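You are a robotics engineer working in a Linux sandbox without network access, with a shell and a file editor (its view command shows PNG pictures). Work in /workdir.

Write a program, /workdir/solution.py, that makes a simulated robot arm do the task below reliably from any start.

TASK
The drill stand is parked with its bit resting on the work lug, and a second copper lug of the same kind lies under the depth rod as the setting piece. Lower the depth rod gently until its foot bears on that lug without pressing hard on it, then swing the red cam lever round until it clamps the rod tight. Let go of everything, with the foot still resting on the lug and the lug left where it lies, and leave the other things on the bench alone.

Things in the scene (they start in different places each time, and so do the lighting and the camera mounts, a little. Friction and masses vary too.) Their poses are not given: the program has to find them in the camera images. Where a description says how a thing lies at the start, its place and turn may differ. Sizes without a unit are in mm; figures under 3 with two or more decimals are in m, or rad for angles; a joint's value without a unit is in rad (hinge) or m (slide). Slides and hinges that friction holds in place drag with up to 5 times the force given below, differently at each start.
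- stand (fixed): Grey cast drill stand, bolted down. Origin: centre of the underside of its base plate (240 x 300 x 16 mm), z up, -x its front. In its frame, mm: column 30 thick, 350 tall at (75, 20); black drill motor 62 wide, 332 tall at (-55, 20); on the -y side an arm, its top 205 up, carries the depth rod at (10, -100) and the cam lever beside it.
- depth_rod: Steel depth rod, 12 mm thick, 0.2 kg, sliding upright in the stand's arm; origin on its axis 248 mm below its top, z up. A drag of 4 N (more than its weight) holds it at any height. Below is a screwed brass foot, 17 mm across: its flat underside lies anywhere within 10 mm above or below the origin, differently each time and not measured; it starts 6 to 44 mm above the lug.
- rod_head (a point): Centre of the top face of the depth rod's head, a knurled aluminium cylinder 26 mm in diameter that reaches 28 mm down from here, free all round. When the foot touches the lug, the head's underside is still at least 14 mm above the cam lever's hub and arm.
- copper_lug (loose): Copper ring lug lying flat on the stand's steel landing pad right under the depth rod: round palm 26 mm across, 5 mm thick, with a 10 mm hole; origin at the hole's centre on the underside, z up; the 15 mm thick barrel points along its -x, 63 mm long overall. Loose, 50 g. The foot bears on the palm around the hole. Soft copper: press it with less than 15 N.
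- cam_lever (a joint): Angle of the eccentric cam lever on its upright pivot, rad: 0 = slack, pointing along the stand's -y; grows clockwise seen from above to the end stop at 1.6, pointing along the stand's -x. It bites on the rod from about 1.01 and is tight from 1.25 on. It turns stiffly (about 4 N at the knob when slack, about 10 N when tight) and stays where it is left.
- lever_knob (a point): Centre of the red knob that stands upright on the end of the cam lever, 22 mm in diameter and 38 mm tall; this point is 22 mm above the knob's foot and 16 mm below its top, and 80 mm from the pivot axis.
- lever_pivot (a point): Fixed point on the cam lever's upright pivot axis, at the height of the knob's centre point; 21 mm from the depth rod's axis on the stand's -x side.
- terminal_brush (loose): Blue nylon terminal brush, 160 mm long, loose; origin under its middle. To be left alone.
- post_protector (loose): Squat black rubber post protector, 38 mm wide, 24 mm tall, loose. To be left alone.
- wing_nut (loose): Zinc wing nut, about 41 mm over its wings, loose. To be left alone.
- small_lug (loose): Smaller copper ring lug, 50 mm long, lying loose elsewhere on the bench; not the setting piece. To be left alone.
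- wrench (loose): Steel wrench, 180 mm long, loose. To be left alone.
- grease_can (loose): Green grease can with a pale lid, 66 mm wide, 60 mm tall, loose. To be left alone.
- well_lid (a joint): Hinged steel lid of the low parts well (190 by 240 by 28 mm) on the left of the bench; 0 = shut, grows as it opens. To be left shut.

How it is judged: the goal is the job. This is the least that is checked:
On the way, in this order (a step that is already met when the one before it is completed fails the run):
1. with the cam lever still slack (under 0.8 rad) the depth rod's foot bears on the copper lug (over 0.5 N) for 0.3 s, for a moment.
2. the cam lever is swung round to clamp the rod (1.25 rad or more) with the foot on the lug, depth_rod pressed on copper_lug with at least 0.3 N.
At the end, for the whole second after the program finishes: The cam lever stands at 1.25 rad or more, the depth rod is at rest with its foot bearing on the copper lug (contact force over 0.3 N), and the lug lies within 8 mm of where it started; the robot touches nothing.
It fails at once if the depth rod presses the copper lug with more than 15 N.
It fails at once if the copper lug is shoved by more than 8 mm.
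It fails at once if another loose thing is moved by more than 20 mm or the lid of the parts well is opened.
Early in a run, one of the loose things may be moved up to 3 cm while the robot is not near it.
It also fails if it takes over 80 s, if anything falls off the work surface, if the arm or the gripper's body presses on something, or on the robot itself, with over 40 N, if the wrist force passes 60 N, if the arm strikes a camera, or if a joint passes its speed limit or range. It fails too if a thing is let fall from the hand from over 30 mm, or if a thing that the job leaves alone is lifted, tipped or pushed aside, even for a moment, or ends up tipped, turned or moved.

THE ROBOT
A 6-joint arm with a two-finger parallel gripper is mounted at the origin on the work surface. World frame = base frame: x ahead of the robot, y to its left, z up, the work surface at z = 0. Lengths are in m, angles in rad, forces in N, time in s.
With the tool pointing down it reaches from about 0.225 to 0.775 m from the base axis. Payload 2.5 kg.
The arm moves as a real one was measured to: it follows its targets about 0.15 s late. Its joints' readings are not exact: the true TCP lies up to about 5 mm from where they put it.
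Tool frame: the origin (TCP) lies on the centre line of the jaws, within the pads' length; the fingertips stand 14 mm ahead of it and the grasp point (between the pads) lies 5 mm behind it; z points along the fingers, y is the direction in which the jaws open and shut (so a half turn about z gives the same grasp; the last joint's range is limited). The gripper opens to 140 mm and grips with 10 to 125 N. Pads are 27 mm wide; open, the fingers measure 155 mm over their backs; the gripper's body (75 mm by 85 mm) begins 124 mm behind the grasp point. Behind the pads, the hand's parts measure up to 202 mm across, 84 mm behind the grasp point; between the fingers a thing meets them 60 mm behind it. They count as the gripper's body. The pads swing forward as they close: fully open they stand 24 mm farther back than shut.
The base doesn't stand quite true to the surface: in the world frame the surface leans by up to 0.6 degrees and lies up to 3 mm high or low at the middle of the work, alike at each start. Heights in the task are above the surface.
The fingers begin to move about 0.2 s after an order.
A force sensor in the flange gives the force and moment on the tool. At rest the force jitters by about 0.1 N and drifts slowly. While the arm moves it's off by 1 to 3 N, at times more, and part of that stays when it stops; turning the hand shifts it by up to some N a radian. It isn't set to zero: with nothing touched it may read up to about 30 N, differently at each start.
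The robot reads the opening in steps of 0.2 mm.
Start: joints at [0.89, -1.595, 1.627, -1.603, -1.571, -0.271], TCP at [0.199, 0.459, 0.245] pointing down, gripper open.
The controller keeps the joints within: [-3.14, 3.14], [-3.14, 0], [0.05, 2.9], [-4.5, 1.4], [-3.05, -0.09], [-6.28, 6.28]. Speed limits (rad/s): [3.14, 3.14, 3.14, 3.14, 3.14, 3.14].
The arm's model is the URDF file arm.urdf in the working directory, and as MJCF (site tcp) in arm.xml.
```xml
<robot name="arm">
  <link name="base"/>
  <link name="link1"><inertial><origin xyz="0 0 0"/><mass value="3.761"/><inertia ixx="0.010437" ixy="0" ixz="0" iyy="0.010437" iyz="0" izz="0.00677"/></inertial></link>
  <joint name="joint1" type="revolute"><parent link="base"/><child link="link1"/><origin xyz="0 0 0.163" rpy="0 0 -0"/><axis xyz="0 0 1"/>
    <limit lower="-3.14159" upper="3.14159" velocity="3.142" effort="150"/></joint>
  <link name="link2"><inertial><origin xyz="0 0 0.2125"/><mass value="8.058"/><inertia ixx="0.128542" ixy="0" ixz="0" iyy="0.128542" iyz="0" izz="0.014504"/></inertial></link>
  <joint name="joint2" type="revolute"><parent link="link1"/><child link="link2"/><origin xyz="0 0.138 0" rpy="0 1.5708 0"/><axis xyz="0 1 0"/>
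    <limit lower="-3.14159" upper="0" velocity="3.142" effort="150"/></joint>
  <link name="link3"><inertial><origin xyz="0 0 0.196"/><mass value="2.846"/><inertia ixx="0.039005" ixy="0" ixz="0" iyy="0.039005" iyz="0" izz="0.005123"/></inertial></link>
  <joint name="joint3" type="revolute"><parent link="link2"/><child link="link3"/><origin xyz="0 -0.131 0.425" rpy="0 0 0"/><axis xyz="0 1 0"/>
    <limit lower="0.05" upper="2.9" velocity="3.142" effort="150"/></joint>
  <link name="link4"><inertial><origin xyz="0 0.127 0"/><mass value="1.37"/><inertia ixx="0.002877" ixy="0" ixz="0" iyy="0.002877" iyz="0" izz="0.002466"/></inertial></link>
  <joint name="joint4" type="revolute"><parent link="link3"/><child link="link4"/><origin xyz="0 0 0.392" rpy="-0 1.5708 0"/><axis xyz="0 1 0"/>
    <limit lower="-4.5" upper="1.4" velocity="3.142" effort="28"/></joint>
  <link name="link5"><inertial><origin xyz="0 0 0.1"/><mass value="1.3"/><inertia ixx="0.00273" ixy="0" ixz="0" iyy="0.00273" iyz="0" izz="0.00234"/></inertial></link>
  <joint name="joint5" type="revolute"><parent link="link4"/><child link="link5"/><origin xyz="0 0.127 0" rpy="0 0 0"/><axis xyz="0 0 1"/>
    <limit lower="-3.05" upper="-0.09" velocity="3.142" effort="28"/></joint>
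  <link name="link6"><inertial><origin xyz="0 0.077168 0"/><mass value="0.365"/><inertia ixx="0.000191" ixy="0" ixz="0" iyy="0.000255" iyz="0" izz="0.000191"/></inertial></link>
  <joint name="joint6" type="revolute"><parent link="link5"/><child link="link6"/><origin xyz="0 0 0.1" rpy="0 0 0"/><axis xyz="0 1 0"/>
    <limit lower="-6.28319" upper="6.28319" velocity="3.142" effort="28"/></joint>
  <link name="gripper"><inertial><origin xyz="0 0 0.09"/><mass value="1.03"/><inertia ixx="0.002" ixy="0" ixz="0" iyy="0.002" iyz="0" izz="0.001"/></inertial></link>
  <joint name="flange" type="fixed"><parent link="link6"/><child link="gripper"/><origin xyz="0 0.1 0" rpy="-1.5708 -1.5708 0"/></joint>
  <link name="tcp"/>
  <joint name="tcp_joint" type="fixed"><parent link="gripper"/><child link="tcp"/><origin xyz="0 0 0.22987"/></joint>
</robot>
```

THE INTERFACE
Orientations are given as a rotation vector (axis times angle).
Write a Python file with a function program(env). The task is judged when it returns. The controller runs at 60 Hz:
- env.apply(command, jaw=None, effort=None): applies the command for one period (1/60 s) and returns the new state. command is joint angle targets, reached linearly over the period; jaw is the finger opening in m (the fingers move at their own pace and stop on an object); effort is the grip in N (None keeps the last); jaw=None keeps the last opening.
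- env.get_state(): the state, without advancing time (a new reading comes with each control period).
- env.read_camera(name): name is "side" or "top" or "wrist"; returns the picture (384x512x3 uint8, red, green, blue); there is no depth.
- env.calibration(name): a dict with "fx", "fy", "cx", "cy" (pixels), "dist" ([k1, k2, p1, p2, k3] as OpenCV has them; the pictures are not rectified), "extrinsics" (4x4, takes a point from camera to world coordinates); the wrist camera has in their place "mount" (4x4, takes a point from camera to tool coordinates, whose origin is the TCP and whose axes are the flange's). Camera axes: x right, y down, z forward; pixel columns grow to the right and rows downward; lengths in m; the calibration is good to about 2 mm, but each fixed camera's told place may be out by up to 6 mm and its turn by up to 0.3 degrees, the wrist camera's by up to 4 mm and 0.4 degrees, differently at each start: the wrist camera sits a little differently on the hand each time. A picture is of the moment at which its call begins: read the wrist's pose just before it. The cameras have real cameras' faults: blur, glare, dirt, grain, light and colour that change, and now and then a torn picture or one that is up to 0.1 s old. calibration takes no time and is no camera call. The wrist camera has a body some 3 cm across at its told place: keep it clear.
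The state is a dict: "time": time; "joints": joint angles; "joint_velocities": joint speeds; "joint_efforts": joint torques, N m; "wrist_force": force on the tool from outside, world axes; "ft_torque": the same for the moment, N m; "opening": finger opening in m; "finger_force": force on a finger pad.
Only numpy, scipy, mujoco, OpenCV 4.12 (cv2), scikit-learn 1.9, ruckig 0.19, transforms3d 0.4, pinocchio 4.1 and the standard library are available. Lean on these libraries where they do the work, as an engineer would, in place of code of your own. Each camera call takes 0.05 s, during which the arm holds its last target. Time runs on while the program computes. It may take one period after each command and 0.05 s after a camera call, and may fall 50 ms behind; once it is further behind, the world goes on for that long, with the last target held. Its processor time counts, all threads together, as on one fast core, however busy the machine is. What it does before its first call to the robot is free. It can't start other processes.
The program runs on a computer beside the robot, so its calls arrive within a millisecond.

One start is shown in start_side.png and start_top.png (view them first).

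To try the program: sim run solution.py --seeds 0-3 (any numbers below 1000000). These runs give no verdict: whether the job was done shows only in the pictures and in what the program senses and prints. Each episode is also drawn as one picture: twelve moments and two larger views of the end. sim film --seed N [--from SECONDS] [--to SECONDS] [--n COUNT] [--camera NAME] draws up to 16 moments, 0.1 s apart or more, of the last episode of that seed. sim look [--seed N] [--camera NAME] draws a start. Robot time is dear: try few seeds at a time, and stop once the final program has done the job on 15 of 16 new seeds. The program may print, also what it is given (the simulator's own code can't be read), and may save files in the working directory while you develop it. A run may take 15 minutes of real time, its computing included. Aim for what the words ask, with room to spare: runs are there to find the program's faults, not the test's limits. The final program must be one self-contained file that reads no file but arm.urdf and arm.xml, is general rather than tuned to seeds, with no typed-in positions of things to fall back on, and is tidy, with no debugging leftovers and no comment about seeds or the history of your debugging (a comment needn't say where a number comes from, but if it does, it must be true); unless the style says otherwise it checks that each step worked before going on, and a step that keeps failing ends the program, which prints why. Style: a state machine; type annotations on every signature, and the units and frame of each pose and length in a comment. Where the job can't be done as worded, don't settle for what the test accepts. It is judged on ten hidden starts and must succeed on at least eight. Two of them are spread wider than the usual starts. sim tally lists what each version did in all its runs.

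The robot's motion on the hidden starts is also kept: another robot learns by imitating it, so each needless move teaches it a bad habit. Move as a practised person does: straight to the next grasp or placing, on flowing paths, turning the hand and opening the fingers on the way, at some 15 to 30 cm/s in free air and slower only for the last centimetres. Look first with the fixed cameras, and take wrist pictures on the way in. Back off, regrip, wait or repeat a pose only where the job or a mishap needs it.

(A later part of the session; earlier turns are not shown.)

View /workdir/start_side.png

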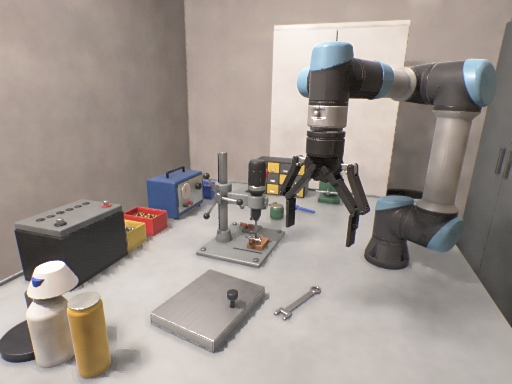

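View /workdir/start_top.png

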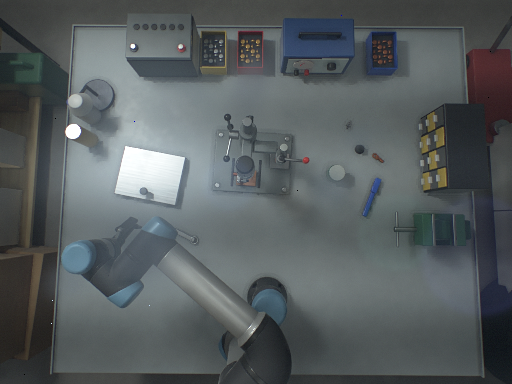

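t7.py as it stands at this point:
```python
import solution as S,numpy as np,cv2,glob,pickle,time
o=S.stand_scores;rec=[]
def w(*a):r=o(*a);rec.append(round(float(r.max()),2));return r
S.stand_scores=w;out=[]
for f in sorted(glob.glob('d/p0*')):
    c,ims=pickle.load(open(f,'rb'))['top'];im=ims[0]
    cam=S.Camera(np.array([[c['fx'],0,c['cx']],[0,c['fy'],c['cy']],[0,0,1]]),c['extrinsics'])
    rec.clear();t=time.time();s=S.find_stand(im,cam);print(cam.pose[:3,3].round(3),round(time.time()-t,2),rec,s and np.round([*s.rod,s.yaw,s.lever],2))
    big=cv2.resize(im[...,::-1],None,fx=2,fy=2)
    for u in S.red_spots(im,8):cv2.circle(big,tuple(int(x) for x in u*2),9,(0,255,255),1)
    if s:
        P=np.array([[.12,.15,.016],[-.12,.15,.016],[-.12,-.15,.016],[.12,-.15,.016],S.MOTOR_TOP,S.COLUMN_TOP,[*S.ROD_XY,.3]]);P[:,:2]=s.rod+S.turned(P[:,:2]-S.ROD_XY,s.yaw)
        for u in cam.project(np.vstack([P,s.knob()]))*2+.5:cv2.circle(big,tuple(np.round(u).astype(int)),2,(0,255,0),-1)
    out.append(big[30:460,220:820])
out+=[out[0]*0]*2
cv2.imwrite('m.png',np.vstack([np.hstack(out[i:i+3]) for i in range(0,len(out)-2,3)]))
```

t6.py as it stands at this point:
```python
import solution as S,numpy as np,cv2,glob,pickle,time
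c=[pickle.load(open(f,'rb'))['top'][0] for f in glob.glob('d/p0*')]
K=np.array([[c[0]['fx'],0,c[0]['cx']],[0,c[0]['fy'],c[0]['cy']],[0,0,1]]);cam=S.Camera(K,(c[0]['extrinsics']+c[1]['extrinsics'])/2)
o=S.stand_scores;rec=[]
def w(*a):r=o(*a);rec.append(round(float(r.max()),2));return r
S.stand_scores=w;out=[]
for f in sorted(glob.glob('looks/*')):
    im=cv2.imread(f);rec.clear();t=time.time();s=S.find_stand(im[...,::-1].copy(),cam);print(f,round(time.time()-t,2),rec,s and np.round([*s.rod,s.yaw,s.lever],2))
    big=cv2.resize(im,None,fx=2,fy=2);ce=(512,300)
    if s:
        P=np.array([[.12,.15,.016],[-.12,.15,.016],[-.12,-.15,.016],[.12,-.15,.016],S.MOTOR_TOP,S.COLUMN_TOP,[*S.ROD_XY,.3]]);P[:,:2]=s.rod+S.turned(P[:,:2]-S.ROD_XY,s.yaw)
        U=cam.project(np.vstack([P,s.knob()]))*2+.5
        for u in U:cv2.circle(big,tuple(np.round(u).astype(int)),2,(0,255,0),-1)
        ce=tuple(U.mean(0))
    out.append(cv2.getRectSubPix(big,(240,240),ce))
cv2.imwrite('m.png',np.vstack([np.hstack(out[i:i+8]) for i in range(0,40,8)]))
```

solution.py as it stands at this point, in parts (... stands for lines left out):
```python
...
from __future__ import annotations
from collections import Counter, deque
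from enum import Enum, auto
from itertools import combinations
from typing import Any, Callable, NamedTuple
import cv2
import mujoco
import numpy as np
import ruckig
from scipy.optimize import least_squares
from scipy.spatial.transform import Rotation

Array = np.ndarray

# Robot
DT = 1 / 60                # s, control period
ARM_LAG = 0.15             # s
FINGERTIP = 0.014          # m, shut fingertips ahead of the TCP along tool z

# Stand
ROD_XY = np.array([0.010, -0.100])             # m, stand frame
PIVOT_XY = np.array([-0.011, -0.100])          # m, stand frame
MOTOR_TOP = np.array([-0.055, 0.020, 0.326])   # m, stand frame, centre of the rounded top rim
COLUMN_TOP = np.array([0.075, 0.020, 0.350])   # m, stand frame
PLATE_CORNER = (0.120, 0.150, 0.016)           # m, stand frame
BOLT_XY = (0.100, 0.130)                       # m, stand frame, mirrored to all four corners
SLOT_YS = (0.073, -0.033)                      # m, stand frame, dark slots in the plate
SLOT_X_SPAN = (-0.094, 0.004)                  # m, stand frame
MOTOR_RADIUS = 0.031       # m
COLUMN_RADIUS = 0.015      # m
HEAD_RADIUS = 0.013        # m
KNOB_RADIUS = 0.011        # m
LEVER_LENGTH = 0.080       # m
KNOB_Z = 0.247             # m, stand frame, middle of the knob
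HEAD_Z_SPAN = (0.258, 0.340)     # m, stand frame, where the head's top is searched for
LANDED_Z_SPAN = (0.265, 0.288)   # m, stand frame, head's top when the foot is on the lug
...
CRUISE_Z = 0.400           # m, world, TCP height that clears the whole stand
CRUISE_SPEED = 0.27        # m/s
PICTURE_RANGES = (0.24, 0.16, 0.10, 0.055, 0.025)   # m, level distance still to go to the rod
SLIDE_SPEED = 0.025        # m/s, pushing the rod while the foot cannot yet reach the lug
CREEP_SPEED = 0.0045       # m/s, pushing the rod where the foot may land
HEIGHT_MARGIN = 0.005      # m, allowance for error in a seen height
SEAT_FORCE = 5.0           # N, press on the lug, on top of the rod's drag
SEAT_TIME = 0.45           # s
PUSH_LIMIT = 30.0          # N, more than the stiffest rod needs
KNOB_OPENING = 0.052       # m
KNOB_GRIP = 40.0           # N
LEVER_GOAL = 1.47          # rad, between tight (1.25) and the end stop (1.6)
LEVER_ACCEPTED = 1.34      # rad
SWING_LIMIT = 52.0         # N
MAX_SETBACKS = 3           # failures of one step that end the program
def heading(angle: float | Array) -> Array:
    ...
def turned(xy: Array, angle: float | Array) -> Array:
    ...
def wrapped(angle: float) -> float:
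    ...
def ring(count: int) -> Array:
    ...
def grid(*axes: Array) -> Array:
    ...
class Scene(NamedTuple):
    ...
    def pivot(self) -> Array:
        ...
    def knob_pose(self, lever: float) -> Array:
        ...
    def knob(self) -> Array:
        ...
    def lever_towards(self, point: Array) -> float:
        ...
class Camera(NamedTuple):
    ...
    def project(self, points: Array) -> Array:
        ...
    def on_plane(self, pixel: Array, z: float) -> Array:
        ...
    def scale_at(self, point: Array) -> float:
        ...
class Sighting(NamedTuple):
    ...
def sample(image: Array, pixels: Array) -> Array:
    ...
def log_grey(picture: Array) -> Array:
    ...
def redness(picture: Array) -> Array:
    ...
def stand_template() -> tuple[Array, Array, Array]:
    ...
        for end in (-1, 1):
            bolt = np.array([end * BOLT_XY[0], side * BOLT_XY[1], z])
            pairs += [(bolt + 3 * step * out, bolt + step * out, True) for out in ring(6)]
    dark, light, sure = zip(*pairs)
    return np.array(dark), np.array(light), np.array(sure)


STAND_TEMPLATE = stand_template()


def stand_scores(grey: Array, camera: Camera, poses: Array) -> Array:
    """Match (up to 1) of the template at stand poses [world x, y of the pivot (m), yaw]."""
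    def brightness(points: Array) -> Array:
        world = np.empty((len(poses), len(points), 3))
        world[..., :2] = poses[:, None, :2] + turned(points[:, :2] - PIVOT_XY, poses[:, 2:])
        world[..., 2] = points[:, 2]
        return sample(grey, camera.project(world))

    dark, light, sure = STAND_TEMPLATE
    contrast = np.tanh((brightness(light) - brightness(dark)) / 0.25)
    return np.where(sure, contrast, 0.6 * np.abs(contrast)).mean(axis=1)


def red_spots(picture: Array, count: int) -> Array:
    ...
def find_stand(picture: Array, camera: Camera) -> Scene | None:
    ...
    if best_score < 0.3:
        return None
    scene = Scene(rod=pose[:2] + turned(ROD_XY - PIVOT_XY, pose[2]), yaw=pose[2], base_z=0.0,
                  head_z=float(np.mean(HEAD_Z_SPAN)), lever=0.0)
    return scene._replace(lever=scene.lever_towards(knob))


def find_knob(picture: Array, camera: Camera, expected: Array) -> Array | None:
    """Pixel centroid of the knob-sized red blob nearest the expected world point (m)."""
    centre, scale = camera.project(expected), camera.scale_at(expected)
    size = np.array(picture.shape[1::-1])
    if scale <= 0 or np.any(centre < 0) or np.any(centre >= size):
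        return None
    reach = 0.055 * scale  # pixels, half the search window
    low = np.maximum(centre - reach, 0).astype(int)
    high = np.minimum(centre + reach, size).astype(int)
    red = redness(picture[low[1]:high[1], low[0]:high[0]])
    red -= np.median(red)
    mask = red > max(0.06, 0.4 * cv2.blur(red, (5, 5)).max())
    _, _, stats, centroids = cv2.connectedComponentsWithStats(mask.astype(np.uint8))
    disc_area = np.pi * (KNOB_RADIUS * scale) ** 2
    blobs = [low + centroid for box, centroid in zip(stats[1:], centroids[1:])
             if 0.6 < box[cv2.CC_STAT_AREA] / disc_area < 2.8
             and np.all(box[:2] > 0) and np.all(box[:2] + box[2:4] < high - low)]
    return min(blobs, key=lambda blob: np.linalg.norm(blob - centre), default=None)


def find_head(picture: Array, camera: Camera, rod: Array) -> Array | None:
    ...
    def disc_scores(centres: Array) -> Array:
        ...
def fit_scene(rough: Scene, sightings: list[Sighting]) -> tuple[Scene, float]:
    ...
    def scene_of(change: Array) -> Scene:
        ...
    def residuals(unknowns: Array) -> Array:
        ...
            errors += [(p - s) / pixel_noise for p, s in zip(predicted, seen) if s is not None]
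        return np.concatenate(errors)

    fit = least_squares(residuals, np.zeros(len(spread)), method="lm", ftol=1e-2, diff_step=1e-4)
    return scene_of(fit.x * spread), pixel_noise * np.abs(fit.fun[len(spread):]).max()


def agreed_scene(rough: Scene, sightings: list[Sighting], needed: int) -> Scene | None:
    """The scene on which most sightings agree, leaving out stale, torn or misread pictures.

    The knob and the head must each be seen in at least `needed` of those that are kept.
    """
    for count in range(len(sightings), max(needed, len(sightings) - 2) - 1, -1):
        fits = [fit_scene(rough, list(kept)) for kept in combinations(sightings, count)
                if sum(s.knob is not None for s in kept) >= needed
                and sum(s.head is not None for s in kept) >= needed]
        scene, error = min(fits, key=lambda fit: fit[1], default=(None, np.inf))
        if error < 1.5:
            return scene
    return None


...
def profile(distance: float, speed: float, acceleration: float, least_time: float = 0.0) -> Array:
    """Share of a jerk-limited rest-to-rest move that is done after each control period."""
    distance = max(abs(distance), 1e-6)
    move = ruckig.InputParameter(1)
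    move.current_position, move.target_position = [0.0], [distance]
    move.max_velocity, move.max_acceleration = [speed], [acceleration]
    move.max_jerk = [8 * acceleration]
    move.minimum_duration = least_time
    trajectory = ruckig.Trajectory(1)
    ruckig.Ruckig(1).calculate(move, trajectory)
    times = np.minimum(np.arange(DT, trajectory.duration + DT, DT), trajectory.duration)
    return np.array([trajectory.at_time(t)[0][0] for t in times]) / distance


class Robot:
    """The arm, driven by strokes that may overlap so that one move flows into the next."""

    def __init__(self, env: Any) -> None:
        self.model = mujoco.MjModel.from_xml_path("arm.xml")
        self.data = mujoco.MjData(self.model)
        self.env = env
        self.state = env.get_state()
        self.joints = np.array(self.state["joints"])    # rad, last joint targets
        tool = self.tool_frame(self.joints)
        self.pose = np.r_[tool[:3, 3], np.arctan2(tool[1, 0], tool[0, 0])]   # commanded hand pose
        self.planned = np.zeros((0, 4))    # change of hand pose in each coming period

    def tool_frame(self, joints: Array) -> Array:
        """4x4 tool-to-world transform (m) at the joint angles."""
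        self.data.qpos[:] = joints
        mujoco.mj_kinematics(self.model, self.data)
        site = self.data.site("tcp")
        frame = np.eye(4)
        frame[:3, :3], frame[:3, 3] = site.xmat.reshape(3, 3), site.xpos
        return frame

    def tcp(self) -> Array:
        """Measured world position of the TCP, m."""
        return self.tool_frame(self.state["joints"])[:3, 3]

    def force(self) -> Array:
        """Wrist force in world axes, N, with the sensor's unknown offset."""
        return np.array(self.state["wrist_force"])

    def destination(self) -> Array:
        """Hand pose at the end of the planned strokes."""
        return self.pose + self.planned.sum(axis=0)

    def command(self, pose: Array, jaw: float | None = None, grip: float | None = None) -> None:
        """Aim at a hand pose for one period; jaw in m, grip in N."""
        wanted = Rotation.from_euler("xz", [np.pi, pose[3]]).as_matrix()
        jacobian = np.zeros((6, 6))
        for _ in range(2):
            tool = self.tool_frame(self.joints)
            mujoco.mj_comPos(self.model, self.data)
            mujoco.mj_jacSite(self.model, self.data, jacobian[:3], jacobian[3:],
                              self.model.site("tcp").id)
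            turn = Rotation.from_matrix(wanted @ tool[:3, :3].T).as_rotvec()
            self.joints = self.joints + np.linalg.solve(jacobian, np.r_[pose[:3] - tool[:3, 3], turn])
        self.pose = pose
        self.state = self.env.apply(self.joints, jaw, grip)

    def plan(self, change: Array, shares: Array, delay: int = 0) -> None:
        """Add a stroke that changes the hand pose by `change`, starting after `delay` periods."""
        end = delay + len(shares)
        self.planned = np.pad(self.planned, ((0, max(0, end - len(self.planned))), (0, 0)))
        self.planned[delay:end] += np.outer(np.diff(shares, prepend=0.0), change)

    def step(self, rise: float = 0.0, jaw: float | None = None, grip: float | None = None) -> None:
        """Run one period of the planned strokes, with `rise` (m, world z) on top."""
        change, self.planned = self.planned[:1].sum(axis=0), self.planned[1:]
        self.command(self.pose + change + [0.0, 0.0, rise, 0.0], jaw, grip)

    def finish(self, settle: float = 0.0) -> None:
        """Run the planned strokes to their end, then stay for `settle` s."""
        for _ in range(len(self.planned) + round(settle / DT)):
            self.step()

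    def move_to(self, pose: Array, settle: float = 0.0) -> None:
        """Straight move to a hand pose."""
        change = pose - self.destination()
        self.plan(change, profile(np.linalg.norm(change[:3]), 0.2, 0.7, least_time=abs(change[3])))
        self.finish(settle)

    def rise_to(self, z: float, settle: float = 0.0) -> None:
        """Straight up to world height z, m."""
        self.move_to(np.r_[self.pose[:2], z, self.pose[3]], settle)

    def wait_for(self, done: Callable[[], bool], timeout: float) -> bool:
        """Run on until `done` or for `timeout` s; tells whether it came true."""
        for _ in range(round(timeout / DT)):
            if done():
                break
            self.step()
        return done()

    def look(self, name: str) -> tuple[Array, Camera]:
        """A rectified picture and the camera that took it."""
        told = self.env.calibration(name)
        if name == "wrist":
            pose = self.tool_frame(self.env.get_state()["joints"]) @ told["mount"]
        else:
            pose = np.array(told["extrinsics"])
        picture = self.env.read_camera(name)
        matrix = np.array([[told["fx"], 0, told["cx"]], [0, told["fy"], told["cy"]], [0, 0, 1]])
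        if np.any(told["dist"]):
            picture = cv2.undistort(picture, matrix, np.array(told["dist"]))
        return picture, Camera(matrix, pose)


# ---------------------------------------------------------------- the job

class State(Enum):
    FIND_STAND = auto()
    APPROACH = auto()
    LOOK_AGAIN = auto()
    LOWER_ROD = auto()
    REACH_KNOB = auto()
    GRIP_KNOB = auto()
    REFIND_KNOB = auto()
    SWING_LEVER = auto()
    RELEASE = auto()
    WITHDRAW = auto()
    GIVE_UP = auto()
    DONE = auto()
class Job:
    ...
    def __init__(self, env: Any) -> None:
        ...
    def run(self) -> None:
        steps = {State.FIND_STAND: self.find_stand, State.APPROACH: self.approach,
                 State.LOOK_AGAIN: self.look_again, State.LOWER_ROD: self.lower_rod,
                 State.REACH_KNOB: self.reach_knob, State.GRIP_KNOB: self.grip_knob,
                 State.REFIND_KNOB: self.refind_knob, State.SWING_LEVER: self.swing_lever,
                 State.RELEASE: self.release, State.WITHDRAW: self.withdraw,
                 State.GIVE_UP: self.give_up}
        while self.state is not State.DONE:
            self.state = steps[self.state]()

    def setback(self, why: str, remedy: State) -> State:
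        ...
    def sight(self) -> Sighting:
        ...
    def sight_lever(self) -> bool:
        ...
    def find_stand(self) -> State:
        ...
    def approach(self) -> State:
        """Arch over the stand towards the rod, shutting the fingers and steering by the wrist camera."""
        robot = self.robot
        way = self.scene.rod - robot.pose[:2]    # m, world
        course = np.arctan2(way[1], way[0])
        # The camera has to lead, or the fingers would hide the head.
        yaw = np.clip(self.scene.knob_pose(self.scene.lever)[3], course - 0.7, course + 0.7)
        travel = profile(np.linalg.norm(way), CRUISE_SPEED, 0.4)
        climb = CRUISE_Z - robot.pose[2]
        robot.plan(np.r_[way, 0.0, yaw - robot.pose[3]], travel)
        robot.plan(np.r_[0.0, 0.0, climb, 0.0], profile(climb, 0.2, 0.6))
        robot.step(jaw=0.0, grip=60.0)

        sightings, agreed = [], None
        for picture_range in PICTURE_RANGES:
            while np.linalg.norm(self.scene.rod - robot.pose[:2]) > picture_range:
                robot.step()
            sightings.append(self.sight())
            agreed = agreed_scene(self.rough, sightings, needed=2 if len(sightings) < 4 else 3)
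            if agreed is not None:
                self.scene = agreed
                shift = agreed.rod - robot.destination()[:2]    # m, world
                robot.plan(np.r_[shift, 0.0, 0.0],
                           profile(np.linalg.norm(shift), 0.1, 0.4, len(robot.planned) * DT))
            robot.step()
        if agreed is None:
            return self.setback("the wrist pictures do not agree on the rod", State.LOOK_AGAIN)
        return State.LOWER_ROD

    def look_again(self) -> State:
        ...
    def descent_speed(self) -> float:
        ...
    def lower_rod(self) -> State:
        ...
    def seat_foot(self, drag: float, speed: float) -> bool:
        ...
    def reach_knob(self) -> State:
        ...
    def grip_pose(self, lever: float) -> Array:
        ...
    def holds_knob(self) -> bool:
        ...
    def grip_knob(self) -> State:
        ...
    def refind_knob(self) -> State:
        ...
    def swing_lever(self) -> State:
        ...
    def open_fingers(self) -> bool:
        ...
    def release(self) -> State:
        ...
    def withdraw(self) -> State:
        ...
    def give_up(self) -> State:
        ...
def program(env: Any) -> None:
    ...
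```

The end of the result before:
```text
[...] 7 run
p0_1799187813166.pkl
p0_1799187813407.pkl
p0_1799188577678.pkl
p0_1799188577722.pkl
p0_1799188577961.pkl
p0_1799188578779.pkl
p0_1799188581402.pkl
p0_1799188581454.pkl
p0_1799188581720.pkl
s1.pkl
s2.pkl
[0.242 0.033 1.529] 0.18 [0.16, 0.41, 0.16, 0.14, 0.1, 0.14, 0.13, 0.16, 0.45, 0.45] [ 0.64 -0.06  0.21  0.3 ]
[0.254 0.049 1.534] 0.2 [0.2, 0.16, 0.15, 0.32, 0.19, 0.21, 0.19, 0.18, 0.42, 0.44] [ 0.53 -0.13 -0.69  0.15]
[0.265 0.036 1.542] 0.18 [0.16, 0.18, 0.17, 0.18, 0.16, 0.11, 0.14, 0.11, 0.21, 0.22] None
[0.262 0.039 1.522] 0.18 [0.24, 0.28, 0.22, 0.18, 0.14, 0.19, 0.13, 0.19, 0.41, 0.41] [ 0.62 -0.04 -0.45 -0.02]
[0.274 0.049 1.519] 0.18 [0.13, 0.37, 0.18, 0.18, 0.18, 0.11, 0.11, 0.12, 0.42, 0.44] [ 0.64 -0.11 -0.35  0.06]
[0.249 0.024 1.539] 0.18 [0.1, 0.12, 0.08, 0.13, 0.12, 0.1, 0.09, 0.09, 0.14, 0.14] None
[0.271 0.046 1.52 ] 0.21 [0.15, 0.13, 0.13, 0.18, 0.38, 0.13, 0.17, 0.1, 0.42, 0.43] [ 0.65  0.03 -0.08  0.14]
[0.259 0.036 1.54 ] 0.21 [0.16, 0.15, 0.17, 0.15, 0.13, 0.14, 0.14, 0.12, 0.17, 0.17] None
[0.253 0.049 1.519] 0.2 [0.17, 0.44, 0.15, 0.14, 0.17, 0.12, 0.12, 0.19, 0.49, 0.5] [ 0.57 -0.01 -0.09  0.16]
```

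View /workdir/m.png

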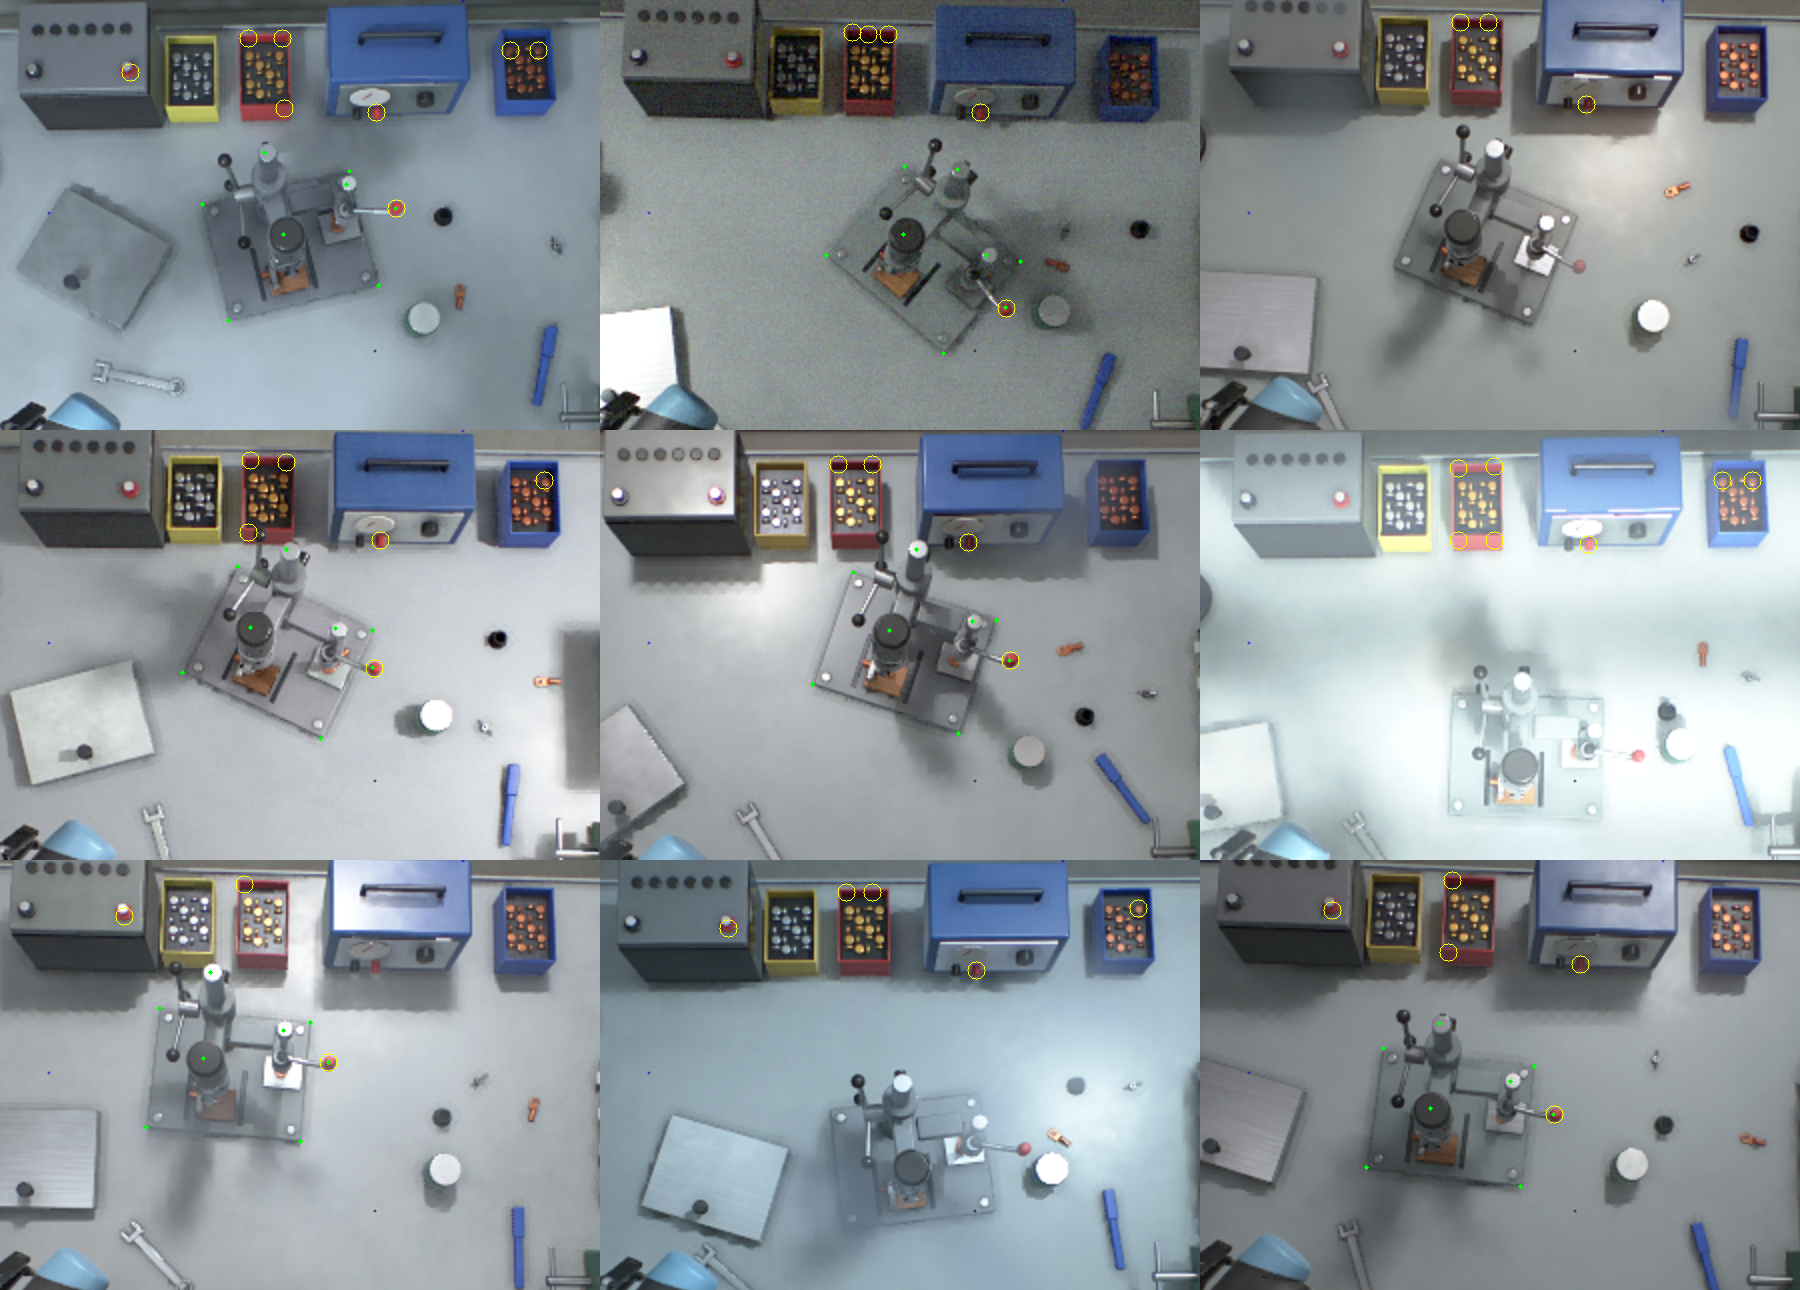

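```bash
cd /workdir; cat > ed.py <<'E'
s=open('solution.py').read()
a=s.index('def stand_scores');b=s.index('def find_knob')
s=s[:a]+'''def stand_scores(relief: Array, camera: Camera, poses: Array) -> Array:
    """Match (up to 1) of the template at each stand pose.

    A pose is the pivot's world x, y at the knob's height (m), the yaw, and the lean towards
    world x and y (rad).
    """
    def brightness(points: Array) -> Array:
        world = np.empty((len(poses), len(points), 3))
        world[..., :2] = (poses[:, None, :2] + turned(points[:, :2] - PIVOT_XY, poses[:, 2:3])
                          + poses[:, None, 3:] * (points[:, 2:] - KNOB_Z))
        world[..., 2] = points[:, 2]
        return sample(relief, camera.project(world))

    dark, light, sure = STAND_TEMPLATE
    contrast = np.tanh(brightness(light) - brightness(dark))
    return np.where(sure, contrast, 0.6 * np.abs(contrast)).mean(axis=1)


def local_relief(picture: Array) -> Array:
    """Brightness against the surroundings, in units of their spread, which evens out glare."""
    grey = log_grey(picture)
    detail = grey - cv2.blur(grey, (41, 41))
    return detail / np.sqrt(cv2.blur(detail ** 2, (41, 41)) + 0.04 ** 2)


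def red_spots(picture: Array, camera: Camera) -> list[Array]:
    """World points (m) of the strongest knob-sized red spots within the arm's reach."""
    red = redness(picture)
    spot = cv2.GaussianBlur(red, (0, 0), 1.8) - cv2.GaussianBlur(red, (0, 0), 4.0)
    rows, columns = np.nonzero((spot == cv2.dilate(spot, np.ones((9, 9)))) & (spot > 0.008))
    pixels = np.c_[columns, rows][np.argsort(-spot[rows, columns])[:200]]
    points = [camera.on_plane(pixel, KNOB_Z) for pixel in pixels]
    return [point for point in points if np.linalg.norm(point[:2]) < REACH][:6]


def find_stand(picture: Array, camera: Camera) -> Scene | None:
    """Try each red spot as the knob, and keep the one round which the stand's template fits."""
    relief = local_relief(picture)

    def best_of(poses: Array) -> tuple[float, Array]:
        scores = stand_scores(relief, camera, poses)
        return scores.max(), poses[scores.argmax()]

    yaws, levers = grid(np.arange(-np.pi, np.pi, 0.05), np.arange(-0.08, 0.7, 0.08)).T
    nudges = grid(*np.outer([0.002, 0.002, 0.02, 0.008, 0.008], [-1, 0, 1]))
    matches = []
    for knob in red_spots(picture, camera):
        pivots = knob[:2] - LEVER_LENGTH * heading(yaws - np.pi / 2 - levers)
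        score, pose = best_of(np.c_[pivots, yaws, np.zeros_like(pivots)])
        for size in (1.0, 1.0, 0.5, 0.25):
            score, pose = best_of(pose + size * nudges)
        matches.append((score, pose, knob))
        if score > SURE_MATCH:
            break
    score, pose, knob = max(matches, key=lambda match: match[0], default=(0.0, None, None))
    if score < LEAST_MATCH:
        return None
    scene = Scene(rod=pose[:2] + turned(ROD_XY - PIVOT_XY, pose[2]), yaw=pose[2], base_z=0.0,
                  head_z=float(np.mean(HEAD_Z_SPAN)), lever=0.0)
    return scene._replace(lever=scene.lever_towards(knob))


'''+s[b:]
s=s.replace("STAND_TEMPLATE = stand_template()\n","STAND_TEMPLATE = stand_template()\nLEAST_MATCH, SURE_MATCH = 0.36, 0.45    # template scores\n")
s=s.replace("FINGERTIP = 0.014 ","REACH = 0.82               # m from the base axis, with room for the top camera's error\nFINGERTIP = 0.014 ")
open('solution.py','w').write(s)
E
python ed.py; sed -i '/red_spots/d' t7.py; sed -i 's/^S.stand_scores=w/S.SURE_MATCH=9;S.stand_scores=w/; s/,rec,s and/,rec[4::5],s and/' t6.py t7.py; python t7.py; python t6.py
```

```text
[0.242 0.033 1.529] 0.25 [0.19, 0.62, 0.23, 0.23, 0.19, 0.15] [ 0.63 -0.06  0.21  0.29]
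[0.254 0.049 1.534] 0.25 [0.18, 0.58, 0.21, 0.19, 0.18, 0.19] [ 0.53 -0.13 -0.69  0.15]
[0.265 0.036 1.542] 0.23 [0.23, 0.2, 0.2, 0.17, 0.2, 0.2] None
[0.262 0.039 1.522] 0.25 [0.25, 0.6, 0.23, 0.16, 0.17, 0.18] [ 0.62 -0.05 -0.45  0.01]
[0.274 0.049 1.519] 0.25 [0.53, 0.2, 0.24, 0.23, 0.15, 0.12] [ 0.64 -0.11 -0.37  0.02]
[0.249 0.024 1.539] 0.24 [0.17, 0.2, 0.16, 0.61, 0.18, 0.17] [ 0.45 -0.12 -0.04  0.12]
[0.271 0.046 1.52 ] 0.25 [0.57, 0.27, 0.16, 0.22, 0.26, 0.17] [ 0.65  0.03 -0.08  0.12]
[0.259 0.036 1.54 ] 0.26 [0.17, 0.16, 0.55, 0.19, 0.16, 0.18] [ 0.51 -0.12  0.11  0.31]
[0.253 0.049 1.519] 0.26 [0.6, 0.22, 0.19, 0.2, 0.16, 0.19] [ 0.56 -0.01 -0.09  0.14]
looks/10.png 0.25 [0.58, 0.14, 0.13, 0.14, 0.18, 0.18] [ 0.55 -0.16 -0.14  0.43]
looks/11.png 0.25 [0.2, 0.16, 0.18, 0.59, 0.19, 0.17] [ 0.46 -0.14 -0.04  0.13]
looks/12.png 0.25 [0.2, 0.58, 0.24, 0.16, 0.16, 0.19] [ 0.63 -0.05 -0.45  0.02]
looks/13.png 0.24 [0.61, 0.22, 0.26, 0.28, 0.32, 0.26] [ 0.65 -0.07 -0.23  0.07]
looks/14.png 0.24 [0.51, 0.17, 0.15, 0.18, 0.21, 0.14] [ 0.72 -0.09 -0.22  0.26]
looks/15.png 0.25 [0.26, 0.58, 0.28, 0.15, 0.12, 0.14] [ 0.7  -0.03  0.04  0.3 ]
looks/16.png 0.23 [0.54, 0.23, 0.24, 0.22, 0.15, 0.27] [ 0.59 -0.17  0.15  0.12]
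looks/17.png 0.24 [0.48, 0.15, 0.14, 0.15, 0.15, 0.16] [ 0.54 -0.17 -0.13 -0.06]
looks/18.png 0.23 [0.54, 0.14, 0.11, 0.14, 0.14, 0.13] [ 0.49 -0.11 -0.2   0.2 ]
looks/19.png 0.24 [0.58, 0.23, 0.32, 0.19, 0.17, 0.16] [ 0.63 -0.02 -0.49  0.37]
looks/20.png 0.24 [0.63, 0.15, 0.23, 0.22, 0.28, 0.19] [ 0.71 -0.09 -0.12  0.25]
looks/21.png 0.24 [0.54, 0.2, 0.24, 0.22, 0.16, 0.12] [ 0.64 -0.11 -0.34  0.04]
looks/22.png 0.24 [0.59, 0.25, 0.18, 0.2, 0.13, 0.23] [ 0.62 -0.18  0.13  0.2 ]
looks/23.png 0.25 [0.18, 0.18, 0.18, 0.22, 0.14, 0.57] [ 0.59 -0.07 -0.41  0.15]
looks/24.png 0.23 [0.64, 0.16, 0.19, 0.17, 0.14, 0.17] [ 0.51 -0.12 -0.41  0.26]
looks/25.png 0.22 [0.56, 0.14, 0.16, 0.17, 0.16, 0.13] [ 0.52 -0.23  0.08  0.28]
looks/26.png 0.24 [0.64, 0.19, 0.25, 0.26, 0.16, 0.18] [ 0.68 -0.06 -0.04  0.18]
looks/27.png 0.22 [0.57, 0.13, 0.17, 0.22, 0.15, 0.2] [ 0.66 -0.15 -0.24  0.19]
looks/28.png 0.23 [0.6, 0.26, 0.25, 0.21, 0.15, 0.14] [ 0.69 -0.08 -0.11  0.1 ]
looks/29.png 0.22 [0.57, 0.17, 0.21, 0.15, 0.15, 0.12] [ 0.58 -0.13  0.08  0.34]
looks/30.png 0.23 [0.17, 0.62, 0.16, 0.19, 0.17, 0.14] [ 0.49 -0.02 -0.05  0.08]
looks/31.png 0.23 [0.63, 0.18, 0.22, 0.15, 0.18, 0.18] [ 0.52 -0.13  0.11  0.27]
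looks/32.png 0.23 [0.56, 0.17, 0.15, 0.15, 0.15, 0.2] [0.61 0.08 0.08 0.09]
looks/33.png 0.22 [0.5, 0.16, 0.15, 0.16, 0.16, 0.16] [ 0.64 -0.05 -0.47 -0.  ]
looks/34.png 0.23 [0.2, 0.57, 0.17, 0.18, 0.16, 0.23] [ 0.5  -0.09  0.11  0.34]
looks/35.png 0.22 [0.57, 0.18, 0.22, 0.21, 0.19, 0.18] [ 0.64 -0.13  0.38  0.32]
looks/36.png 0.22 [0.52, 0.24, 0.18, 0.22, 0.18, 0.2] [ 0.67  0.04 -0.11  0.1 ]
looks/37.png 0.21 [0.54, 0.19, 0.17, 0.23, 0.12, 0.17] [ 0.66 -0.15 -0.22  0.37]
looks/38.png 0.23 [0.48, 0.14, 0.15, 0.18, 0.18, 0.21] [ 0.64 -0.22 -0.41 -0.1 ]
looks/39.png 0.22 [0.18, 0.16, 0.55, 0.18, 0.15, 0.15] [ 0.52 -0.12  0.11  0.3 ]
looks/40.png 0.23 [0.53, 0.22, 0.2, 0.22, 0.12, 0.16] [ 0.57 -0.09 -0.74  0.07]
looks/41.png 0.23 [0.43, 0.22, 0.16, 0.17, 0.2, 0.19] [ 0.7  -0.11 -0.21  0.18]
looks/42.png 0.24 [0.5, 0.22, 0.16, 0.2, 0.15, 0.21] [ 0.58 -0.01 -0.16  0.03]
looks/43.png 0.23 [0.5, 0.2, 0.13, 0.14, 0.16, 0.14] [ 0.6  -0.15  0.23  0.31]
looks/44.png 0.24 [0.65, 0.21, 0.16, 0.17, 0.16, 0.13] [ 0.56 -0.03  0.36  0.39]
looks/45.png 0.24 [0.65, 0.28, 0.27, 0.16, 0.17, 0.13] [ 0.71 -0.1   0.06  0.21]
looks/46.png 0.23 [0.65, 0.2, 0.17, 0.18, 0.15, 0.19] [ 0.59 -0.11 -0.17  0.32]
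looks/47.png 0.24 [0.58, 0.16, 0.14, 0.15, 0.15, 0.18] [ 0.52  0.07 -0.09  0.32]
looks/48.png 0.23 [0.64, 0.16, 0.14, 0.15, 0.16, 0.2] [ 0.51 -0.07  0.15  0.06]
looks/49.png 0.24 [0.63, 0.16, 0.19, 0.18, 0.13, 0.16] [ 0.48 -0.11 -0.18  0.41]
```

```bash
cd /workdir; cat > ed.py <<'E'
s=open('solution.py').read()
s=s.replace("< REACH][:6]","< REACH][:24]").replace("[:200]]","[:400]]")
a=s.index('    def best_of(poses');b=s.index('    scene = Scene(rod=pose')
s=s[:a]+'''    nudges = grid(*np.outer([0.002, 0.002, 0.02, 0.008, 0.008], [-1, 0, 1]))

    def best_near(poses: Array, sizes: tuple[float, ...]) -> tuple[float, Array]:
        scores = stand_scores(relief, camera, poses)
        for size in sizes:
            poses = poses[scores.argmax()] + size * nudges
            scores = stand_scores(relief, camera, poses)
        return scores.max(), poses[scores.argmax()]

    yaws, levers = grid(np.arange(-np.pi, np.pi, 0.05), np.arange(-0.08, 0.7, 0.08)).T
    matches = []
    for knob in red_spots(picture, camera):
        pivots = knob[:2] - LEVER_LENGTH * heading(yaws - np.pi / 2 - levers)
        score, pose = best_near(np.c_[pivots, yaws, np.zeros_like(pivots)], (1.0, 1.0, 0.5))
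        matches.append((score, pose, knob))
        if score > SURE_MATCH:
            break
    score, pose, knob = max(matches, key=lambda match: match[0], default=(0.0, None, None))
    if score < LEAST_MATCH:
        return None
    shifts, turns, level = np.linspace(-0.006, 0.006, 7), np.linspace(-0.12, 0.12, 13), np.zeros(1)
    _, pose = best_near(pose + grid(shifts, shifts, turns, level, level), (1.0, 1.0, 0.5, 0.5, 0.25))
'''+s[b:]
s=s.replace("    relief = local_relief(picture)\n\n    nudges","    relief = local_relief(picture)\n    nudges")
open('solution.py','w').write(s)
E
python ed.py; sed -i 's/S.SURE_MATCH=9;//; s/rec\[4::5\]/len(rec),rec[-1]/' t6.py t7.py; python t7.py; python t6.py | cut -c7- | paste - -
cat > rec.py <<'E'


import pickle as _p, time as _t
class _Env:
    def __init__(s,e): s.e=e;s.log=[];s.pics=[];s.job=None
    def __getattr__(s,n): return getattr(s.e,n)
    def apply(s,*a):
        st=s.e.apply(*a);s.log.append((st,s.job.robot.pose.copy(),s.job.state.name));return st
def program(env):
    cv2.setNumThreads(1);e=_Env(env);j=e.job=Job(e);look=j.robot.look;G=globals();ag=agreed_scene;fits=[]
    def lk(n):
        r=look(n);e.pics.append((n,r[0],tuple(r[1]),j.state.name,j.scene and tuple(j.scene)));return r
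    def ag2(r,s,needed):
        t=_t.perf_counter();o=ag(r,s,needed);fits.append(([(x.knob,x.head) for x in s],o and tuple(o),_t.perf_counter()-t));return o
    j.robot.look=lk;G['agreed_scene']=ag2
    try: j.run()
    finally:
        L=np.array([np.r_[s['time'],p,j.robot.tool_frame(s['joints'])[:3,3],s['wrist_force'],s['opening'],s['finger_force']] for s,p,_ in e.log]);N=np.array([n for *_,n in e.log])
        name='r/%d_%d.pkl'%tuple(abs(j.rough.rod*1e3))
        _p.dump(dict(log=L,names=N,pics=e.pics,fits=fits,rough=tuple(j.rough)),open(name,'wb'))
        sc=[Scene(*f[1]) for f in fits if f[1]][-1];A=L[N=='LOWER_ROD'];W=L[N=='SWING_LEVER'];T=A[A[:,12]>.15]
        print(name,'yaw %.2f lev %.2f base %.1f head %.1f touch %.1f land %.1f'%(sc.yaw,sc.lever,sc.base_z*1e3,sc.head_z*1e3,T[0,7]*1e3-14,A[-1,7]*1e3-14),'seen',''.join('K'*(k is not None)+'H'*(h is not None)+',' for k,h in fits[-1][0]),'maxgap %.2f'%np.diff(L[:,0]).max())
        sl=T[T[:,7]>A[-1,7]+.0004][-20:];print('drag %.1f peak_over %.1f (ff %.1f) end_over %.1f swing %.1f open %.1f'%(2*np.median(sl[:,12]),A[-50:,10].max()-np.median(sl[:,10]),2*(A[-50:,12].max()-np.median(sl[:,12])),A[-5:,10].mean()-np.median(sl[:,10]),np.linalg.norm(W[:,8:11]-W[0,8:11],axis=1).max(),W[-1,11]*1e3))
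E
mkdir -p r; cat solution.py rec.py > dev.py; sim run dev.py --seeds 2,3,11,23
```

```text
[0.242 0.033 1.529] 0.11 14 0.62 [ 0.63 -0.06  0.21  0.29]
[0.254 0.049 1.534] 0.1 14 0.59 [ 0.53 -0.13 -0.68  0.2 ]
[0.265 0.036 1.542] 0.35 42 0.59 [ 0.56 -0.06 -0.39  0.14]
[0.262 0.039 1.522] 0.1 14 0.6 [ 0.62 -0.05 -0.45 -0.01]
[0.274 0.049 1.519] 0.07 10 0.58 [ 0.64 -0.12 -0.34  0.11]
[0.249 0.024 1.539] 0.16 22 0.61 [ 0.45 -0.12 -0.04  0.12]
[0.271 0.046 1.52 ] 0.07 10 0.57 [ 0.65  0.03 -0.08  0.12]
[0.259 0.036 1.54 ] 0.13 18 0.55 [ 0.51 -0.12  0.11  0.31]
[0.253 0.049 1.519] 0.07 10 0.6 [ 0.56 -0.01 -0.09  0.14]
10.png 0.08 10 0.61 [ 0.55 -0.16 -0.15  0.35]	11.png 0.16 22 0.61 [ 0.46 -0.14 -0.04  0.11]
12.png 0.1 14 0.59 [ 0.63 -0.05 -0.45 -0.  ]	13.png 0.07 10 0.63 [ 0.66 -0.07 -0.23  0.09]
14.png 0.07 10 0.6 [ 0.72 -0.09 -0.19  0.33]	15.png 0.1 14 0.59 [ 0.7  -0.03  0.05  0.31]
16.png 0.07 10 0.61 [ 0.59 -0.17  0.14  0.06]	17.png 0.07 10 0.48 [ 0.54 -0.17 -0.13 -0.06]
18.png 0.07 10 0.61 [ 0.48 -0.11 -0.22  0.14]	19.png 0.07 10 0.58 [ 0.63 -0.02 -0.49  0.37]
20.png 0.07 10 0.65 [ 0.71 -0.09 -0.12  0.25]	21.png 0.07 10 0.57 [ 0.64 -0.11 -0.33  0.09]
22.png 0.07 10 0.59 [ 0.62 -0.18  0.13  0.2 ]	23.png 0.24 30 0.59 [ 0.59 -0.07 -0.41  0.12]
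24.png 0.07 10 0.64 [ 0.51 -0.12 -0.41  0.27]	25.png 0.07 10 0.56 [ 0.52 -0.23  0.07  0.25]
26.png 0.07 10 0.67 [ 0.68 -0.06 -0.03  0.2 ]	27.png 0.07 10 0.58 [ 0.66 -0.15 -0.25  0.15]
28.png 0.07 10 0.61 [ 0.68 -0.08 -0.11  0.08]	29.png 0.07 10 0.59 [ 0.58 -0.13  0.08  0.33]
30.png 0.1 14 0.62 [ 0.49 -0.02 -0.05  0.08]	31.png 0.07 10 0.63 [ 0.52 -0.13  0.11  0.27]
32.png 0.07 10 0.59 [0.61 0.08 0.09 0.1 ]	33.png 0.07 10 0.51 [ 0.65 -0.05 -0.45  0.05]
34.png 0.1 14 0.57 [ 0.5  -0.09  0.11  0.34]	35.png 0.07 10 0.57 [ 0.64 -0.13  0.38  0.32]
36.png 0.07 10 0.55 [ 0.67  0.04 -0.09  0.14]	37.png 0.07 10 0.54 [ 0.66 -0.15 -0.22  0.37]
38.png 0.07 10 0.48 [ 0.64 -0.22 -0.41 -0.1 ]	39.png 0.14 18 0.55 [ 0.52 -0.12  0.11  0.3 ]
40.png 0.07 10 0.53 [ 0.57 -0.09 -0.74  0.07]	41.png 0.86 102 0.48 [ 0.7  -0.11 -0.16  0.31]
42.png 0.07 10 0.59 [ 0.59 -0.01 -0.12  0.14]	43.png 0.07 10 0.51 [ 0.6  -0.15  0.23  0.31]
44.png 0.07 10 0.65 [ 0.56 -0.03  0.36  0.38]	45.png 0.07 10 0.65 [ 0.71 -0.1   0.06  0.21]
46.png 0.07 10 0.67 [ 0.59 -0.11 -0.17  0.34]	47.png 0.07 10 0.61 [ 0.52  0.07 -0.08  0.33]
48.png 0.07 10 0.64 [ 0.51 -0.07  0.14  0.03]	49.png 0.07 10 0.64 [ 0.48 -0.11 -0.19  0.38]
seed 2: ran (14.22 s, 0.07 s of it while the program computed)
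  peaks (forces smoothed over 0.04 s; joint_speed as a share of its limit): {'wrist_N': 23.67, 'joint_speed': 0.41}
  printed:
    rod lowered 25 mm onto the lug
    done: rod clamped with the lever at 1.46 rad
    r/530_129.pkl yaw -0.68 lev 0.21 base -2.9 head 313.0 touch 307.1 land 282.1 seen KH,KH,KH,KH,KH, maxgap 0.07
    drag 1.2 peak_over 5.9 (ff 5.8) end_over 4.9 swing 16.1 open 19.0
seed 3: ran (16.23 s)
  peaks (forces smoothed over 0.04 s; joint_speed as a share of its limit): {'wrist_N': 18.41, 'joint_speed': 0.38}
  printed:
    rod lowered 28 mm onto the lug
    done: rod clamped with the lever at 1.45 rad
    r/486_9.pkl yaw 0.13 lev 0.15 base 0.1 head 306.0 touch 300.4 land 272.0 seen KH,KH,KH,KH,KH, maxgap 0.07
    drag 1.3 peak_over 6.7 (ff 6.4) end_over 5.1 swing 12.8 open 18.8
seed 11: ran (14.48 s, 0.13 s of it while the program computed)
  peaks (forces smoothed over 0.04 s; joint_speed as a share of its limit): {'wrist_N': 12.06, 'joint_speed': 0.38}
  printed:
    rod lowered 14 mm onto the lug
    done: rod clamped with the lever at 1.48 rad
    r/445_123.pkl yaw -0.04 lev 0.13 base -0.1 head 298.4 touch 295.4 land 281.0 seen KH,KH,KH,KH,KH, maxgap 0.07
    drag 2.1 peak_over 6.8 (ff 6.7) end_over 5.1 swing 10.5 open 18.8
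seed 23: ran (15.34 s, 0.29 s of it while the program computed)
  peaks (forces smoothed over 0.04 s; joint_speed as a share of its limit): {'wrist_N': 27.64, 'joint_speed': 0.4}
  printed:
    rod lowered 22 mm onto the lug
    done: rod clamped with the lever at 1.47 rad
    r/563_58.pkl yaw -0.39 lev 0.15 base 0.6 head 305.2 touch 300.9 land 279.3 seen KH,KH,KH,KH,KH, maxgap 0.07
    drag 1.4 peak_over 4.8 (ff 4.9) end_over 4.6 swing 21.8 open 18.8
seed 2 drawn, picture: /workdir/pics/film_15_2.png
seed 3 drawn, picture: /workdir/pics/film_15_3.png
seed 11 drawn, picture: /workdir/pics/film_15_11.png
seed 23 drawn, picture: /workdir/pics/film_15_23.png
4 run
```

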